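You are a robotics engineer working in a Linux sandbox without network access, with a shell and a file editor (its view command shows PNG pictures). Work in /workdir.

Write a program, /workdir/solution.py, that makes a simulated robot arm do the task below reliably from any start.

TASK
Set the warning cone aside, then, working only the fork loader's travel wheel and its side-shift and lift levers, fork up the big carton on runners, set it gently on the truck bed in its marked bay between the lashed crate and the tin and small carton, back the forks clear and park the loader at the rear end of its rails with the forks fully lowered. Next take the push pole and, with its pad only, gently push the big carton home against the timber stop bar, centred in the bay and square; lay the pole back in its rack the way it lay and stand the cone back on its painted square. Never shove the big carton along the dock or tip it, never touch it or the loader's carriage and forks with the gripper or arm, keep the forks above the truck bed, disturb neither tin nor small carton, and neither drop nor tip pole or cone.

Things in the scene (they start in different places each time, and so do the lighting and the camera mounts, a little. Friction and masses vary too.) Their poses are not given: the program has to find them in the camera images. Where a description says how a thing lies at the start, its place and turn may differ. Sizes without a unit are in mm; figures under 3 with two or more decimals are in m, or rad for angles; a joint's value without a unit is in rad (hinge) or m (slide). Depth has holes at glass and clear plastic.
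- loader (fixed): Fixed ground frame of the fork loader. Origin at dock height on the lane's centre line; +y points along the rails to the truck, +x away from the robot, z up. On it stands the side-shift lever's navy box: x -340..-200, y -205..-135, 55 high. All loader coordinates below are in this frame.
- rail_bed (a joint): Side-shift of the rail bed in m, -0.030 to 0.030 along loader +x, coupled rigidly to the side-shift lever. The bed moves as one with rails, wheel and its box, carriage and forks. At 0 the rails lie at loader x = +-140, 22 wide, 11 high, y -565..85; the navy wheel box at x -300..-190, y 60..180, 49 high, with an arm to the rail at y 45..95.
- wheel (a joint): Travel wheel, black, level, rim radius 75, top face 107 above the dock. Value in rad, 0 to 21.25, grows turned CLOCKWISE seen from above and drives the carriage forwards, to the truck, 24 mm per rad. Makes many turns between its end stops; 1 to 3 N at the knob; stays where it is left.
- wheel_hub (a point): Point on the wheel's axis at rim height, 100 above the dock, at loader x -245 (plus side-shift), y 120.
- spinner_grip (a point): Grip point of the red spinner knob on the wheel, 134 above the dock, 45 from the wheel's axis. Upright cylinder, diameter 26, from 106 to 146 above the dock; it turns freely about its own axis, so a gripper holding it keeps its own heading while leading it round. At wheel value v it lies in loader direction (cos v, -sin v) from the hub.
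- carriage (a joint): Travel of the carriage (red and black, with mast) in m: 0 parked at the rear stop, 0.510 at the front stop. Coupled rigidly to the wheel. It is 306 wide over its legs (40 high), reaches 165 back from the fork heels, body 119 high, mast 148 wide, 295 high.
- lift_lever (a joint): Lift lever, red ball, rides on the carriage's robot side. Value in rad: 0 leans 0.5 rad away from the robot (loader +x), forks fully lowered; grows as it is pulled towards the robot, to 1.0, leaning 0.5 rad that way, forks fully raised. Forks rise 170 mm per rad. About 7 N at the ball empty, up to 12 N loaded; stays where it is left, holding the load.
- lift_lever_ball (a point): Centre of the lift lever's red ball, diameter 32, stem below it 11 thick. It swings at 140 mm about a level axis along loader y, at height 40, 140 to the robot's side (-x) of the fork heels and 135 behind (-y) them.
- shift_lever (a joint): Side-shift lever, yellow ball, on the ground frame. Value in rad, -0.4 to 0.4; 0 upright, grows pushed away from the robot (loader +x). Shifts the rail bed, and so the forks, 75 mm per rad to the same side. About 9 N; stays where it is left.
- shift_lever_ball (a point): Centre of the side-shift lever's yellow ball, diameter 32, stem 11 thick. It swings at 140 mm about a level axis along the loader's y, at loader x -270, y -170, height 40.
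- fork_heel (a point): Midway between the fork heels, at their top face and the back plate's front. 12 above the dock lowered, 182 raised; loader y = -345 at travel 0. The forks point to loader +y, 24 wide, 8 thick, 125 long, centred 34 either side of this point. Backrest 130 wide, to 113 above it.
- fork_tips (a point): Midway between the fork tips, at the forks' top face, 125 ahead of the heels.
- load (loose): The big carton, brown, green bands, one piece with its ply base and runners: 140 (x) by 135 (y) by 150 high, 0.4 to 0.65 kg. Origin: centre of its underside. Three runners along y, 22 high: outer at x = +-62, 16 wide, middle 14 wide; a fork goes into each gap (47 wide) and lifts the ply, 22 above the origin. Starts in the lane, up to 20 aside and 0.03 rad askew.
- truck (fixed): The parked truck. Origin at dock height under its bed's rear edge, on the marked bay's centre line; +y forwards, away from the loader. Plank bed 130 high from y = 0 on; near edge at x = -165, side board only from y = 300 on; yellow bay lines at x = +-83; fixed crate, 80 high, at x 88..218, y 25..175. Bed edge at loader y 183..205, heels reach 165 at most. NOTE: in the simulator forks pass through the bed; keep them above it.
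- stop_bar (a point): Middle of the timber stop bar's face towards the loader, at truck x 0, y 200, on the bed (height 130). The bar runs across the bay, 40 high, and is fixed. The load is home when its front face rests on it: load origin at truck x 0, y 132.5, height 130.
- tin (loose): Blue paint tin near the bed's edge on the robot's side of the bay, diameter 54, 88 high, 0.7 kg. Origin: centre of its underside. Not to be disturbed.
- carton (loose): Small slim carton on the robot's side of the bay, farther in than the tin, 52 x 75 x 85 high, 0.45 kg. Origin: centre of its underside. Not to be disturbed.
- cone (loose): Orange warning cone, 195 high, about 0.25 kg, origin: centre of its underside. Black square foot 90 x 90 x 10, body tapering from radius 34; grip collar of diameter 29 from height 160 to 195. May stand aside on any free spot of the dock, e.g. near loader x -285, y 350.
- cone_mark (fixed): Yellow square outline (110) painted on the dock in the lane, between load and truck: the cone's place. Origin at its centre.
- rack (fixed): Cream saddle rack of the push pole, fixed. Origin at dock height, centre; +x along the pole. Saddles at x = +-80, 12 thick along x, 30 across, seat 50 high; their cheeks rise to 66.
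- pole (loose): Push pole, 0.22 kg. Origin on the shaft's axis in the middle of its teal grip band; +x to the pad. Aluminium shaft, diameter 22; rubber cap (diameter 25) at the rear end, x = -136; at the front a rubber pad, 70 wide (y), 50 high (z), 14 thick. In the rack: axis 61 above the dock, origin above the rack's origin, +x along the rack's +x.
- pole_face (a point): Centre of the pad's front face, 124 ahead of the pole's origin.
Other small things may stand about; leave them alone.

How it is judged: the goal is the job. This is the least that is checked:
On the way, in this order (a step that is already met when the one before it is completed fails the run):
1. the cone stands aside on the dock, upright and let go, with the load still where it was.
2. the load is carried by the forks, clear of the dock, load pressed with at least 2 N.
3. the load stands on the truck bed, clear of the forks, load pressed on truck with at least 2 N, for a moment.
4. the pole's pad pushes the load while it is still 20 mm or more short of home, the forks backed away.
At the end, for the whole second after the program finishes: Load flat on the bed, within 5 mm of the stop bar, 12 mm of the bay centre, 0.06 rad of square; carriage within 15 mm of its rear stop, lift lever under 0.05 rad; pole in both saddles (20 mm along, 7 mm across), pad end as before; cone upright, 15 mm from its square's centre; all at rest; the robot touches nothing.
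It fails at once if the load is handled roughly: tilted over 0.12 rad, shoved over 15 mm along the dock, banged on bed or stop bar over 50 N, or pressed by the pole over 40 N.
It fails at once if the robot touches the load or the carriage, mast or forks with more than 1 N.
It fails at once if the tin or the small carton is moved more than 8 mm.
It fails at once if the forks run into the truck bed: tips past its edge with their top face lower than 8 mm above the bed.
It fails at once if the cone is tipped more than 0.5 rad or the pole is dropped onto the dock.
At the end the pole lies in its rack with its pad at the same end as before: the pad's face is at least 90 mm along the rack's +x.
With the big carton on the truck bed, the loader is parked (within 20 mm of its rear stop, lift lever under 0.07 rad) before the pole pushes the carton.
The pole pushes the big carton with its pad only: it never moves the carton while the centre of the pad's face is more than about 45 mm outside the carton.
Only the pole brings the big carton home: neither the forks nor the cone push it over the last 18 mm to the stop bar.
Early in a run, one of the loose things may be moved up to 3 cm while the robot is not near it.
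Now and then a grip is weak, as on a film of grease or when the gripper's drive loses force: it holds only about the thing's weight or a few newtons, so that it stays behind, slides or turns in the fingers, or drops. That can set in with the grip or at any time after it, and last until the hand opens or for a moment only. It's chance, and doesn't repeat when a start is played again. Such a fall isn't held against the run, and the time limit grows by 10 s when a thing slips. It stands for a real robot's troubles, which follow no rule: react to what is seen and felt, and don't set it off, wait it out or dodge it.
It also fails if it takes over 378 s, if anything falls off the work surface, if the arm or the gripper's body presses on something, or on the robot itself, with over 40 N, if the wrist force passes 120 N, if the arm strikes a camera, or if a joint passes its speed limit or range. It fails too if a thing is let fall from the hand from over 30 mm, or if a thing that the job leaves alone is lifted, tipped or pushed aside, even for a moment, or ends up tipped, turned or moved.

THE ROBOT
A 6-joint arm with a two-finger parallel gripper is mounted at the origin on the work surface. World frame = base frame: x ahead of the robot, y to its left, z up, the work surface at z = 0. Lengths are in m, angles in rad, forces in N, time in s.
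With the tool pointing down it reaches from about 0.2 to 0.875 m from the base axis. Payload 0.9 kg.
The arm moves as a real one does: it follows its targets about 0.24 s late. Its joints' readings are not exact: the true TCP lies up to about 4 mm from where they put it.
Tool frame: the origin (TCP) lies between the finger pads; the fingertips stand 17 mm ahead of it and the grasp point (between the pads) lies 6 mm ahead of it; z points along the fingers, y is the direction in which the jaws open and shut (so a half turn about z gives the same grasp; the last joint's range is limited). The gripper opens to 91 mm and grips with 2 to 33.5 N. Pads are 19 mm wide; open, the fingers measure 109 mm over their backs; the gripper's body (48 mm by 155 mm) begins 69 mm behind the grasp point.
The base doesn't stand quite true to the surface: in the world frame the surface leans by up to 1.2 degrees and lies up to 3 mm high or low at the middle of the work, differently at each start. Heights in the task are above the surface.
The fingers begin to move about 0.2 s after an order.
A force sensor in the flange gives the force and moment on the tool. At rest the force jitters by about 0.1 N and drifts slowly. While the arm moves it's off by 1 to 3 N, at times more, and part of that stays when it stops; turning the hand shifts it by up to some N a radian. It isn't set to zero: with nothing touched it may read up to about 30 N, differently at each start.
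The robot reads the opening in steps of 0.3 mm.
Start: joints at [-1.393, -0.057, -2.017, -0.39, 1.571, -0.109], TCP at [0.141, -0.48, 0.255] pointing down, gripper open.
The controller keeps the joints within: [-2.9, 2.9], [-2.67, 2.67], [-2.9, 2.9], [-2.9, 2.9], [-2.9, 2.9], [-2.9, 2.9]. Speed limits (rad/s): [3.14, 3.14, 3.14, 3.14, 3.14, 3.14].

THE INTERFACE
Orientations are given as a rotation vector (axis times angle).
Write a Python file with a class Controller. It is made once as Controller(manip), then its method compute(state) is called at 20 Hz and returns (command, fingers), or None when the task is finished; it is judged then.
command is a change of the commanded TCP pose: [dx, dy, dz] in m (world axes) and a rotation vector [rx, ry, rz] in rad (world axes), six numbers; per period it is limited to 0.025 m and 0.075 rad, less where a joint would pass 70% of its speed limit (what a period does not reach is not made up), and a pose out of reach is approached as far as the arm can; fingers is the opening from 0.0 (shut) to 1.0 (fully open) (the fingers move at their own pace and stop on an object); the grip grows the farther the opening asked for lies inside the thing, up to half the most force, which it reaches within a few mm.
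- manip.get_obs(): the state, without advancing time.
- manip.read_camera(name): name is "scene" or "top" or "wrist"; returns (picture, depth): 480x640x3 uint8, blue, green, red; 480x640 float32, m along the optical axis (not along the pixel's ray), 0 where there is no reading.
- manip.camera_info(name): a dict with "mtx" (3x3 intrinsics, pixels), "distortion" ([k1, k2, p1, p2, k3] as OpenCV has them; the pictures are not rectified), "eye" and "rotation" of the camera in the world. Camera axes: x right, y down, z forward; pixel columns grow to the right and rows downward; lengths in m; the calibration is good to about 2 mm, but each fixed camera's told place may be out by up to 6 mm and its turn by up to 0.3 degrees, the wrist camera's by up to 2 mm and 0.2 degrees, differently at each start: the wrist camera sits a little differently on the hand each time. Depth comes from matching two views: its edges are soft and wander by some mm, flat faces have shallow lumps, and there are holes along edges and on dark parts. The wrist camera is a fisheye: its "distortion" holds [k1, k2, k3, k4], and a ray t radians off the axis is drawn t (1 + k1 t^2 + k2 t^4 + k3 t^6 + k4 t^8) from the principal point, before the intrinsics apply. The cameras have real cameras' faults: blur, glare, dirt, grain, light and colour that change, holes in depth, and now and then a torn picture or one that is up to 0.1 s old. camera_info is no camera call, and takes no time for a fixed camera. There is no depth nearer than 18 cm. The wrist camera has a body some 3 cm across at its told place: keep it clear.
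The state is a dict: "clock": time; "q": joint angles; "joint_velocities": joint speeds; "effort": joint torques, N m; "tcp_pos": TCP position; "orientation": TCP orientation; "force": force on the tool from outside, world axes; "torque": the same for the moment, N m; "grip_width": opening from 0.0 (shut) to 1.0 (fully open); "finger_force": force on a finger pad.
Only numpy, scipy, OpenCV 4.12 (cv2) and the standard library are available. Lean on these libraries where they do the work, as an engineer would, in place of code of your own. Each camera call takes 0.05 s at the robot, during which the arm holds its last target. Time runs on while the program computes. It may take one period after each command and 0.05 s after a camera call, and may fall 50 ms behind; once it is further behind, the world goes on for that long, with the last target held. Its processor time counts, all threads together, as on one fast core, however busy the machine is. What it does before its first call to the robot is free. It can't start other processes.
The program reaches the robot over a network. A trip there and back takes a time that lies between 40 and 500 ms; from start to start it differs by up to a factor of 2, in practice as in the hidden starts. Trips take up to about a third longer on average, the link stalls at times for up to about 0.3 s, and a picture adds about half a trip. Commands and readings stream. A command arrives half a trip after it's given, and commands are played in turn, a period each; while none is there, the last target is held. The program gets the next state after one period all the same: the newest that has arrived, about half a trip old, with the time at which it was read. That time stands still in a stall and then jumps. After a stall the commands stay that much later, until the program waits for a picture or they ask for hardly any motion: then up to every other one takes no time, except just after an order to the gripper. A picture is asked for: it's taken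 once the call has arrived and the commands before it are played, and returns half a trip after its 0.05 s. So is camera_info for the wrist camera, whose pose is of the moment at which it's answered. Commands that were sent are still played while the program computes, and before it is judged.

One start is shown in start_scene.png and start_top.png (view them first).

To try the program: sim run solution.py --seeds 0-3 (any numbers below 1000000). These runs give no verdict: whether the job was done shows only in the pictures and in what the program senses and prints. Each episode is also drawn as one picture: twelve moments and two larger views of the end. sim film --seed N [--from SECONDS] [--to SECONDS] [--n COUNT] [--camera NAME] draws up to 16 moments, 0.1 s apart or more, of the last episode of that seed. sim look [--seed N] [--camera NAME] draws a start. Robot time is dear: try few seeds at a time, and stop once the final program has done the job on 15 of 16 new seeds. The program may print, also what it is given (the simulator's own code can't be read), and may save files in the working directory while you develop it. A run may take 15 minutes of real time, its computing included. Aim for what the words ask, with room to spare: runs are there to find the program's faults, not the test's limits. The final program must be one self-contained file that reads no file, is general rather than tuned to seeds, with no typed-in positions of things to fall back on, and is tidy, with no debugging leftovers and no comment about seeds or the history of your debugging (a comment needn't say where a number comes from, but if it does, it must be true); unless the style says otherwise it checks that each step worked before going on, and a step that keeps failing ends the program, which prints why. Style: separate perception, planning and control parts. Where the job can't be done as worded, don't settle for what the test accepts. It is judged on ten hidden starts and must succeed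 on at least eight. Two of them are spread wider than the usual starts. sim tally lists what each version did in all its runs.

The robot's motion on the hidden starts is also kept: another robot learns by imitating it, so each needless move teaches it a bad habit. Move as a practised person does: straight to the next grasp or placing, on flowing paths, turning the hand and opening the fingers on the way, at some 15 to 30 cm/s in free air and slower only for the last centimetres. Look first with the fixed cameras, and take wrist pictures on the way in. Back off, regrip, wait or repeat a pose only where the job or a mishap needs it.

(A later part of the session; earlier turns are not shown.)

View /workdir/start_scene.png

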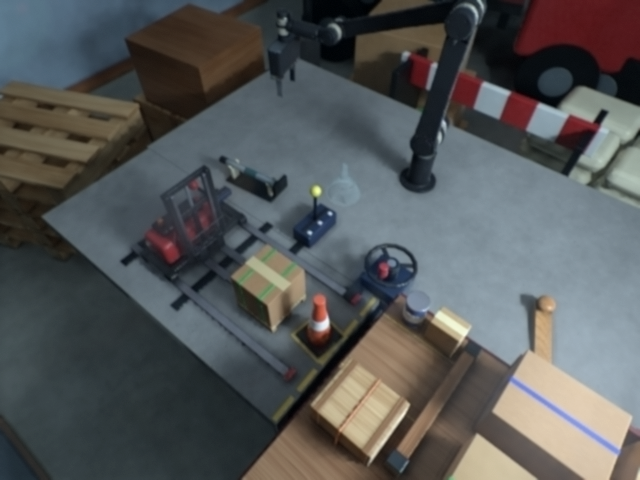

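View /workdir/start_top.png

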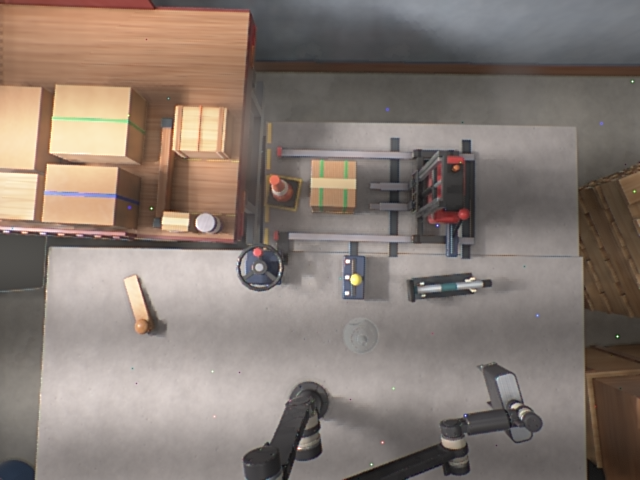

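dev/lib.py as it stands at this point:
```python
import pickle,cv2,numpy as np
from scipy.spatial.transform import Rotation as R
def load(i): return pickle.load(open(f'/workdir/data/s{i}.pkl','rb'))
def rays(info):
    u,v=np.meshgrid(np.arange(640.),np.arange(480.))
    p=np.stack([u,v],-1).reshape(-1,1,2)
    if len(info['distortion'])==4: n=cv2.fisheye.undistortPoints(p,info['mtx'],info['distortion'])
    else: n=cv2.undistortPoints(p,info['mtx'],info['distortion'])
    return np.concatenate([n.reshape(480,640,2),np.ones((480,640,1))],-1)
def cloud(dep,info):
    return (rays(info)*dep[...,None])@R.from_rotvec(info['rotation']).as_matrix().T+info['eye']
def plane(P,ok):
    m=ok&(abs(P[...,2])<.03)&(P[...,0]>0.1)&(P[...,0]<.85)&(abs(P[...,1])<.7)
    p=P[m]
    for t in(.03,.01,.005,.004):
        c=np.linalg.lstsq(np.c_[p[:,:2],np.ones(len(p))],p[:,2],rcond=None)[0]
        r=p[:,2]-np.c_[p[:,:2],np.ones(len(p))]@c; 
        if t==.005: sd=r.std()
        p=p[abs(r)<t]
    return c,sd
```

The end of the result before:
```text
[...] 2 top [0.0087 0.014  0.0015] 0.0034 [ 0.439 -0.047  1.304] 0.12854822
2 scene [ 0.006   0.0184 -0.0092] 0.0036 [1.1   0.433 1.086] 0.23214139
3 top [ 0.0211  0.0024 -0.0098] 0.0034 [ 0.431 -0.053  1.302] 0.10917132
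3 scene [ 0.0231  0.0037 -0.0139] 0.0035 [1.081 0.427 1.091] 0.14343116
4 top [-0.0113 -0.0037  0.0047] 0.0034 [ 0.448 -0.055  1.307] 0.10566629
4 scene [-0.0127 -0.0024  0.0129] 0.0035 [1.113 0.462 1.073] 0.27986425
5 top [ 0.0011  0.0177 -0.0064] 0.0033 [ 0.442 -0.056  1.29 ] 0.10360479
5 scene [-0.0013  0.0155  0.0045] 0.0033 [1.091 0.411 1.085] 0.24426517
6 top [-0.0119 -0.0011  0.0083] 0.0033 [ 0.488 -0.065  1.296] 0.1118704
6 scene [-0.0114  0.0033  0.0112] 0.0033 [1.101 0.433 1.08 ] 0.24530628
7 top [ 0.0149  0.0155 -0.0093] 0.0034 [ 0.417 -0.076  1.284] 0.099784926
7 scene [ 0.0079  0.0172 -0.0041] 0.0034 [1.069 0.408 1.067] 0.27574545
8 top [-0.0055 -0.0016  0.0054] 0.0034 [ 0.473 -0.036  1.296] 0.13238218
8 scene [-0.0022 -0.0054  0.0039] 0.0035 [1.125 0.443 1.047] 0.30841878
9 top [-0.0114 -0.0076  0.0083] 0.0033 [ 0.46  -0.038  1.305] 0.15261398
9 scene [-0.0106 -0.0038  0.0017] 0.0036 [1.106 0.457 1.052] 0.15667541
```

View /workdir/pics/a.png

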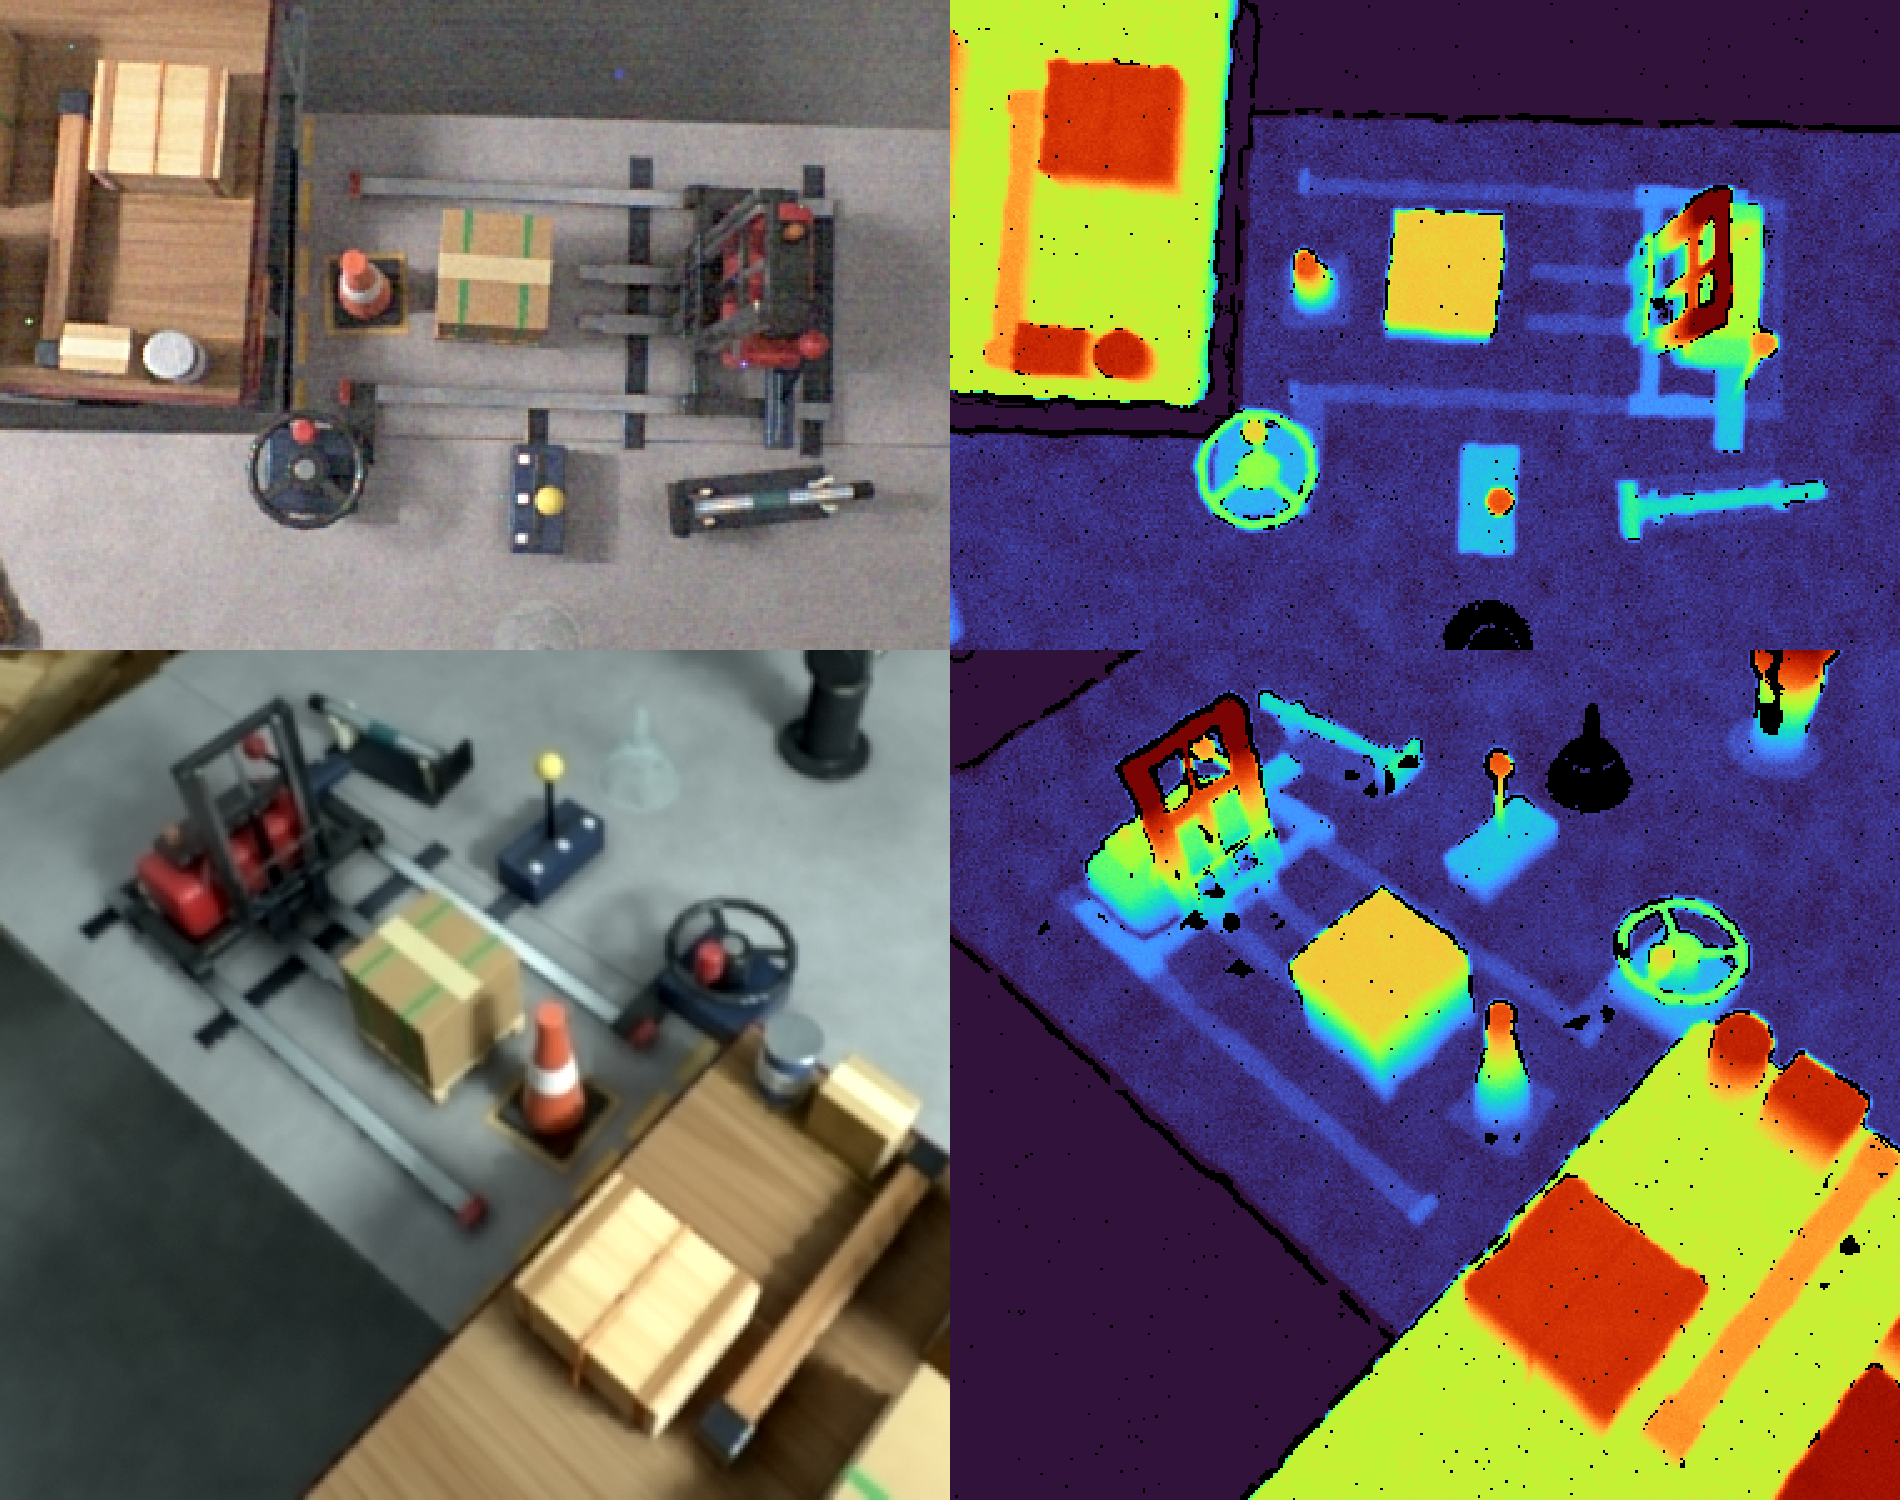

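```bash
cd /workdir; cat > dev/v3.py <<'E'
from lib import *
def ortho(img,info,c,h,x0,x1,y0,y1,res=.001):
    X,Y=np.meshgrid(np.arange(x1,x0,-res),np.arange(y1,y0,-res),indexing='ij')
    n=np.array([-c[0],-c[1],1]);P=np.stack([X,Y,c[0]*X+c[1]*Y+c[2]],-1)+h*n
    Pc=(P-info['eye'])@R.from_rotvec(info['rotation']).as_matrix()
    uv=cv2.projectPoints(Pc.reshape(-1,3),np.zeros(3),np.zeros(3),info['mtx'],info['distortion'])[0].reshape(X.shape+(2,)).astype('f4')
    return cv2.remap(img,uv,None,cv2.INTER_LINEAR)
d=load(1);rows=[]
for im,dep in d['top'][:2]:
    info=d['top_info'];P=cloud(dep,info);c,_=plane(P,dep>0)
    h=P[...,2]-P[...,0]*c[0]-P[...,1]*c[1]-c[2]
    v=cv2.applyColorMap(np.clip((h+.01)/.25*255,0,255).astype('u1'),cv2.COLORMAP_TURBO);v[dep==0]=0
    if not rows: rows.append(ortho(im,info,c,.15,.3,.9,-.6,.5,.0007))
    rows.append(ortho(v,info,c,.15,.3,.9,-.6,.5,.0007))
cv2.imwrite('pics/a.png',np.vstack(rows))
for n,(u,v) in dict(cone=(281,187),knob=(262,253),hub=(263,267),sb=(360,279),lb=(468,213),pole=(436,286),load=(333,182)).items(): print(n,P[v,u].round(3),h[v,u].round(3))
E
python3 dev/v3.py
```

View /workdir/pics/a.png

```text
cone [0.677 0.058 0.204] 0.195
knob [0.496 0.119 0.152] 0.142
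hub [0.455 0.121 0.12 ] 0.109
sb [ 0.42  -0.159  0.2  ] 0.193
lb [ 0.604 -0.47   0.179] 0.176
pole [ 0.393 -0.402  0.075] 0.071
load [ 0.7   -0.088  0.16 ] 0.152
```

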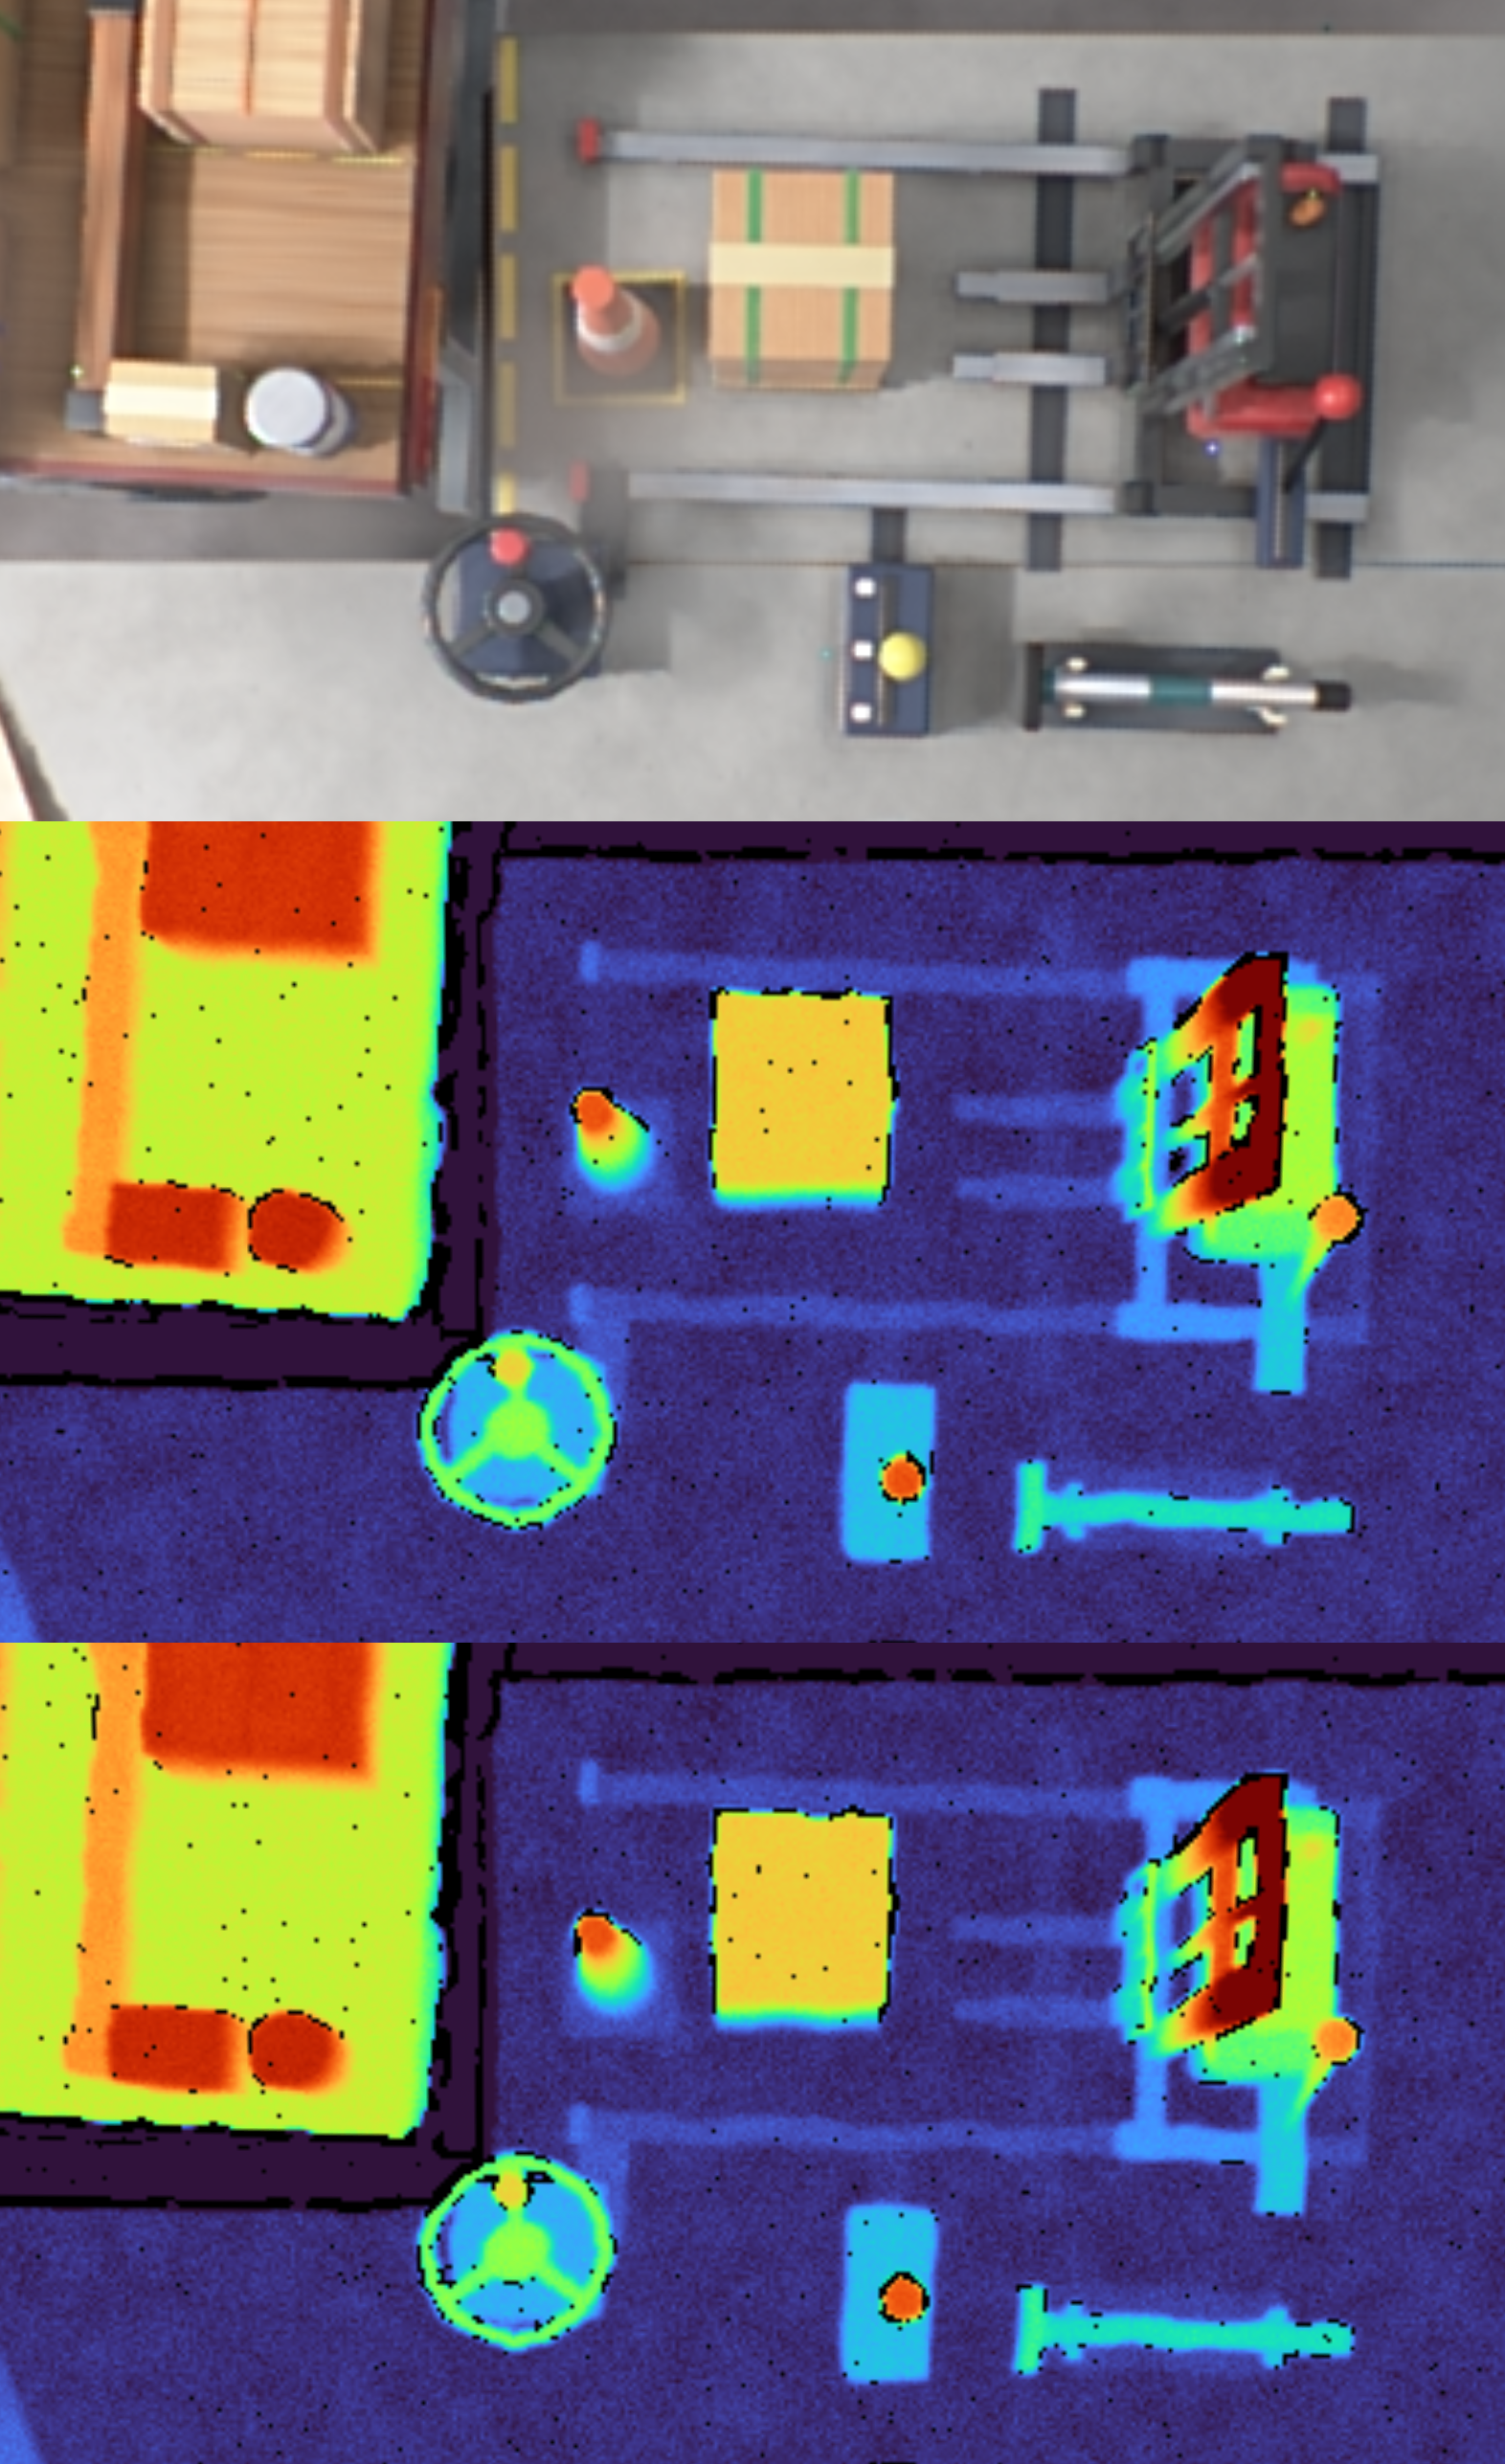

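```bash
cd /workdir; mv data/s0.pkl data/t; mv data/s1.pkl data/s0.pkl; mv data/t data/s1.pkl
cat > dev/explore.py <<'E'
import numpy as np, pickle
from scipy.spatial.transform import Rotation as R
def down(psi): return R.from_euler('z',psi)*R.from_euler('x',np.pi)
class Controller:
    def __init__(s,m): s.m=m; s.g=None; s.log=[]; s.pics={}; s.f=1.
    def compute(s,st):
        s.st=st
        if s.g is None: s.p=st['tcp_pos'].copy(); s.r=R.from_rotvec(st['orientation']); s.g=s.run()
        o=next(s.g,None)
        if o is None:
            pickle.dump((s.log,s.pics),open('/workdir/data/ex.pkl','wb')); return None
        p,r=o; c=np.r_[p-s.p,(r*s.r.inv()).as_rotvec()]; s.p,s.r=p,r
        s.log.append(dict(st,cmd=p,cr=r.as_rotvec(),f=s.f)); return c,s.f
    def go(s,p,v=.2,psi=-np.pi/2):
        p=np.array(p);p0,r0=s.p,s.r;d=(down(psi)*r0.inv()).as_rotvec();n=int(np.linalg.norm(p-p0)/v*20)+8
        for i in range(1,n+1):
            a=(1-np.cos(np.pi*i/n))/2; yield p0+a*(p-p0),R.from_rotvec(a*d)*r0
    def wait(s,n):
        for _ in range(n): yield s.p,s.r
    def pic(s,n):
        yield from s.wait(8)
        s.pics[n]={c:(s.m.read_camera(c),s.m.camera_info(c)) for c in('wrist','top','scene')}; s.pics[n]['st']=s.m.get_obs()
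    def run(s):
        yield from s.go([.393,-.402,.17]); yield from s.pic('pole')
        yield from s.go([.42,-.42,.26]);yield from s.go([.604,-.475,.25]); yield from s.pic('lb')
        yield from s.go([.45,-.45,.27]);yield from s.go([.42,-.159,.27]); yield from s.pic('sb')
        yield from s.go([.496,.119,.23]); yield from s.pic('knob')
        for i in range(100):
            a=i*.125; yield np.array([.451+.045*np.cos(a),.119-.045*np.sin(a),.23]),s.r
        yield from s.go([.677,.058,.28]); yield from s.pic('cone')
        s.f=.5; yield from s.wait(30); s.f=0.; yield from s.wait(30);s.f=.7
        yield from s.go([.677,.058,.45]); yield from s.wait(10)
        yield from s.go([.42,-.159,.27]); yield from s.go([.42,-.159,.187],.08); yield from s.wait(10)
        s.f=0.; yield from s.wait(30)
        for dy in(.003,-.003,0): yield from s.go([.42,-.159+dy,.187],.005); yield from s.wait(10)
        for dx in(.006,-.006,0): yield from s.go([.42+dx,-.159,.187],.008); yield from s.wait(10)
        s.f=.7; yield from s.wait(20)
E
sim run dev/explore.py --seeds 0; ls pics
cat > dev/plot.py <<'E'
import numpy as np,cv2
def plot(t,series,fn='/workdir/pics/p.png',W=1800,H=230,marks=()):
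    rows=[];cols=[(0,0,220),(0,150,0),(220,0,0),(0,150,200),(150,0,150),(100,100,100)]
    X=lambda a:(60+(np.asarray(a)-t[0])/(t[-1]-t[0])*(W-70))
    for name,Y in series.items():
        Y=np.array(Y,float).reshape(len(t),-1);im=np.full((H,W,3),255,'u1');lo,hi=Y.min(),Y.max()+1e-9
        for v in np.linspace(lo,hi,5):
            y=int(H-15-(v-lo)/(hi-lo)*(H-30));cv2.line(im,(60,y),(W,y),(225,)*3);cv2.putText(im,'%.3g'%v,(0,y+4),0,.4,(0,0,0))
        for a in np.arange(np.ceil(t[0]),t[-1],max(1,int((t[-1]-t[0])/25))):
            cv2.line(im,(int(X(a)),0),(int(X(a)),H),(225,)*3);cv2.putText(im,'%d'%a,(int(X(a)),H-2),0,.4,(0,0,0))
        for k in range(Y.shape[1]): cv2.polylines(im,[np.c_[X(t),H-15-(Y[:,k]-lo)/(hi-lo)*(H-30)].astype('i4')],False,cols[k],1,cv2.LINE_AA)
        cv2.putText(im,name,(70,14),0,.55,(0,0,0));rows.append(im)
    cv2.imwrite(fn,np.vstack(rows))
E
cat > dev/v4.py <<'E'
from lib import *; from plot import plot
log,pics=pickle.load(open('data/ex.pkl','rb'))
L={k:np.array([l[k] for l in log]) for k in log[0]}
plot(L['clock'],dict(p=np.c_[L['tcp_pos'],L['cmd']],e=np.clip(L['tcp_pos']-L['cmd'],-.006,.006),F=L['force']-L['force'][0],T=L['torque']-L['torque'][0],g=np.c_[L['grip_width'],L['f']],ff=L['finger_force'],q=L['q']))
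ims=[]
for n,p in pics.items():
    (im,dep),info=p['wrist'];st=p['st'];Rt=R.from_rotvec(st['orientation'])
    print(n,Rt.inv().apply(info['eye']-st['tcp_pos']).round(4),(Rt.inv()*R.from_rotvec(info['rotation'])).as_rotvec().round(4),plane(cloud(dep,info),dep>0))
    P=cloud(dep,info);v=cv2.applyColorMap(np.clip((P[...,2]+.01)/.25*255,0,255).astype('u1'),cv2.COLORMAP_TURBO);v[dep==0]=0
    ims.append(np.hstack([im,v,p['top'][0][0]]))
cv2.imwrite('pics/a.png',np.vstack(ims))
E
python3 dev/v4.py
```

View /workdir/pics/a.png

View /workdir/pics/p.png

```text
seed 0: ran (47.4 s)
  peaks (forces smoothed over 0.04 s; joint_speed as a share of its limit): {'wrist_N': 16.67, 'joint_speed': 0.23}
seed 0 drawn, picture: /workdir/pics/film_11_0.png
1 run
a.png
all_scene.png
all_top.png
film_11_0.png
pole [ 0.0678  0.0166 -0.1322] [-0.2    -0.2003  1.5627] (array([0.00070565, 0.01442655, 0.00267478]), np.float64(0.0017964667962698422))
lb [ 0.0677  0.0166 -0.1323] [-0.2    -0.2003  1.5626] (array([0.00087958, 0.01624545, 0.00357943]), np.float64(0.0020970609233251975))
sb [ 0.0678  0.0165 -0.1322] [-0.2    -0.2002  1.5627] (array([0.00036714, 0.01230791, 0.00165538]), np.float64(0.0029842522174350584))
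knob [ 0.0679  0.0165 -0.1322] [-0.2    -0.2002  1.5627] (array([0.00056619, 0.00988911, 0.00121081]), np.float64(0.002922061438481337))
cone [ 0.0669  0.0165 -0.1321] [-0.2011 -0.201   1.5612] (array([0.00015161, 0.01260074, 0.00138379]), np.float64(0.0034924088895544846))
```

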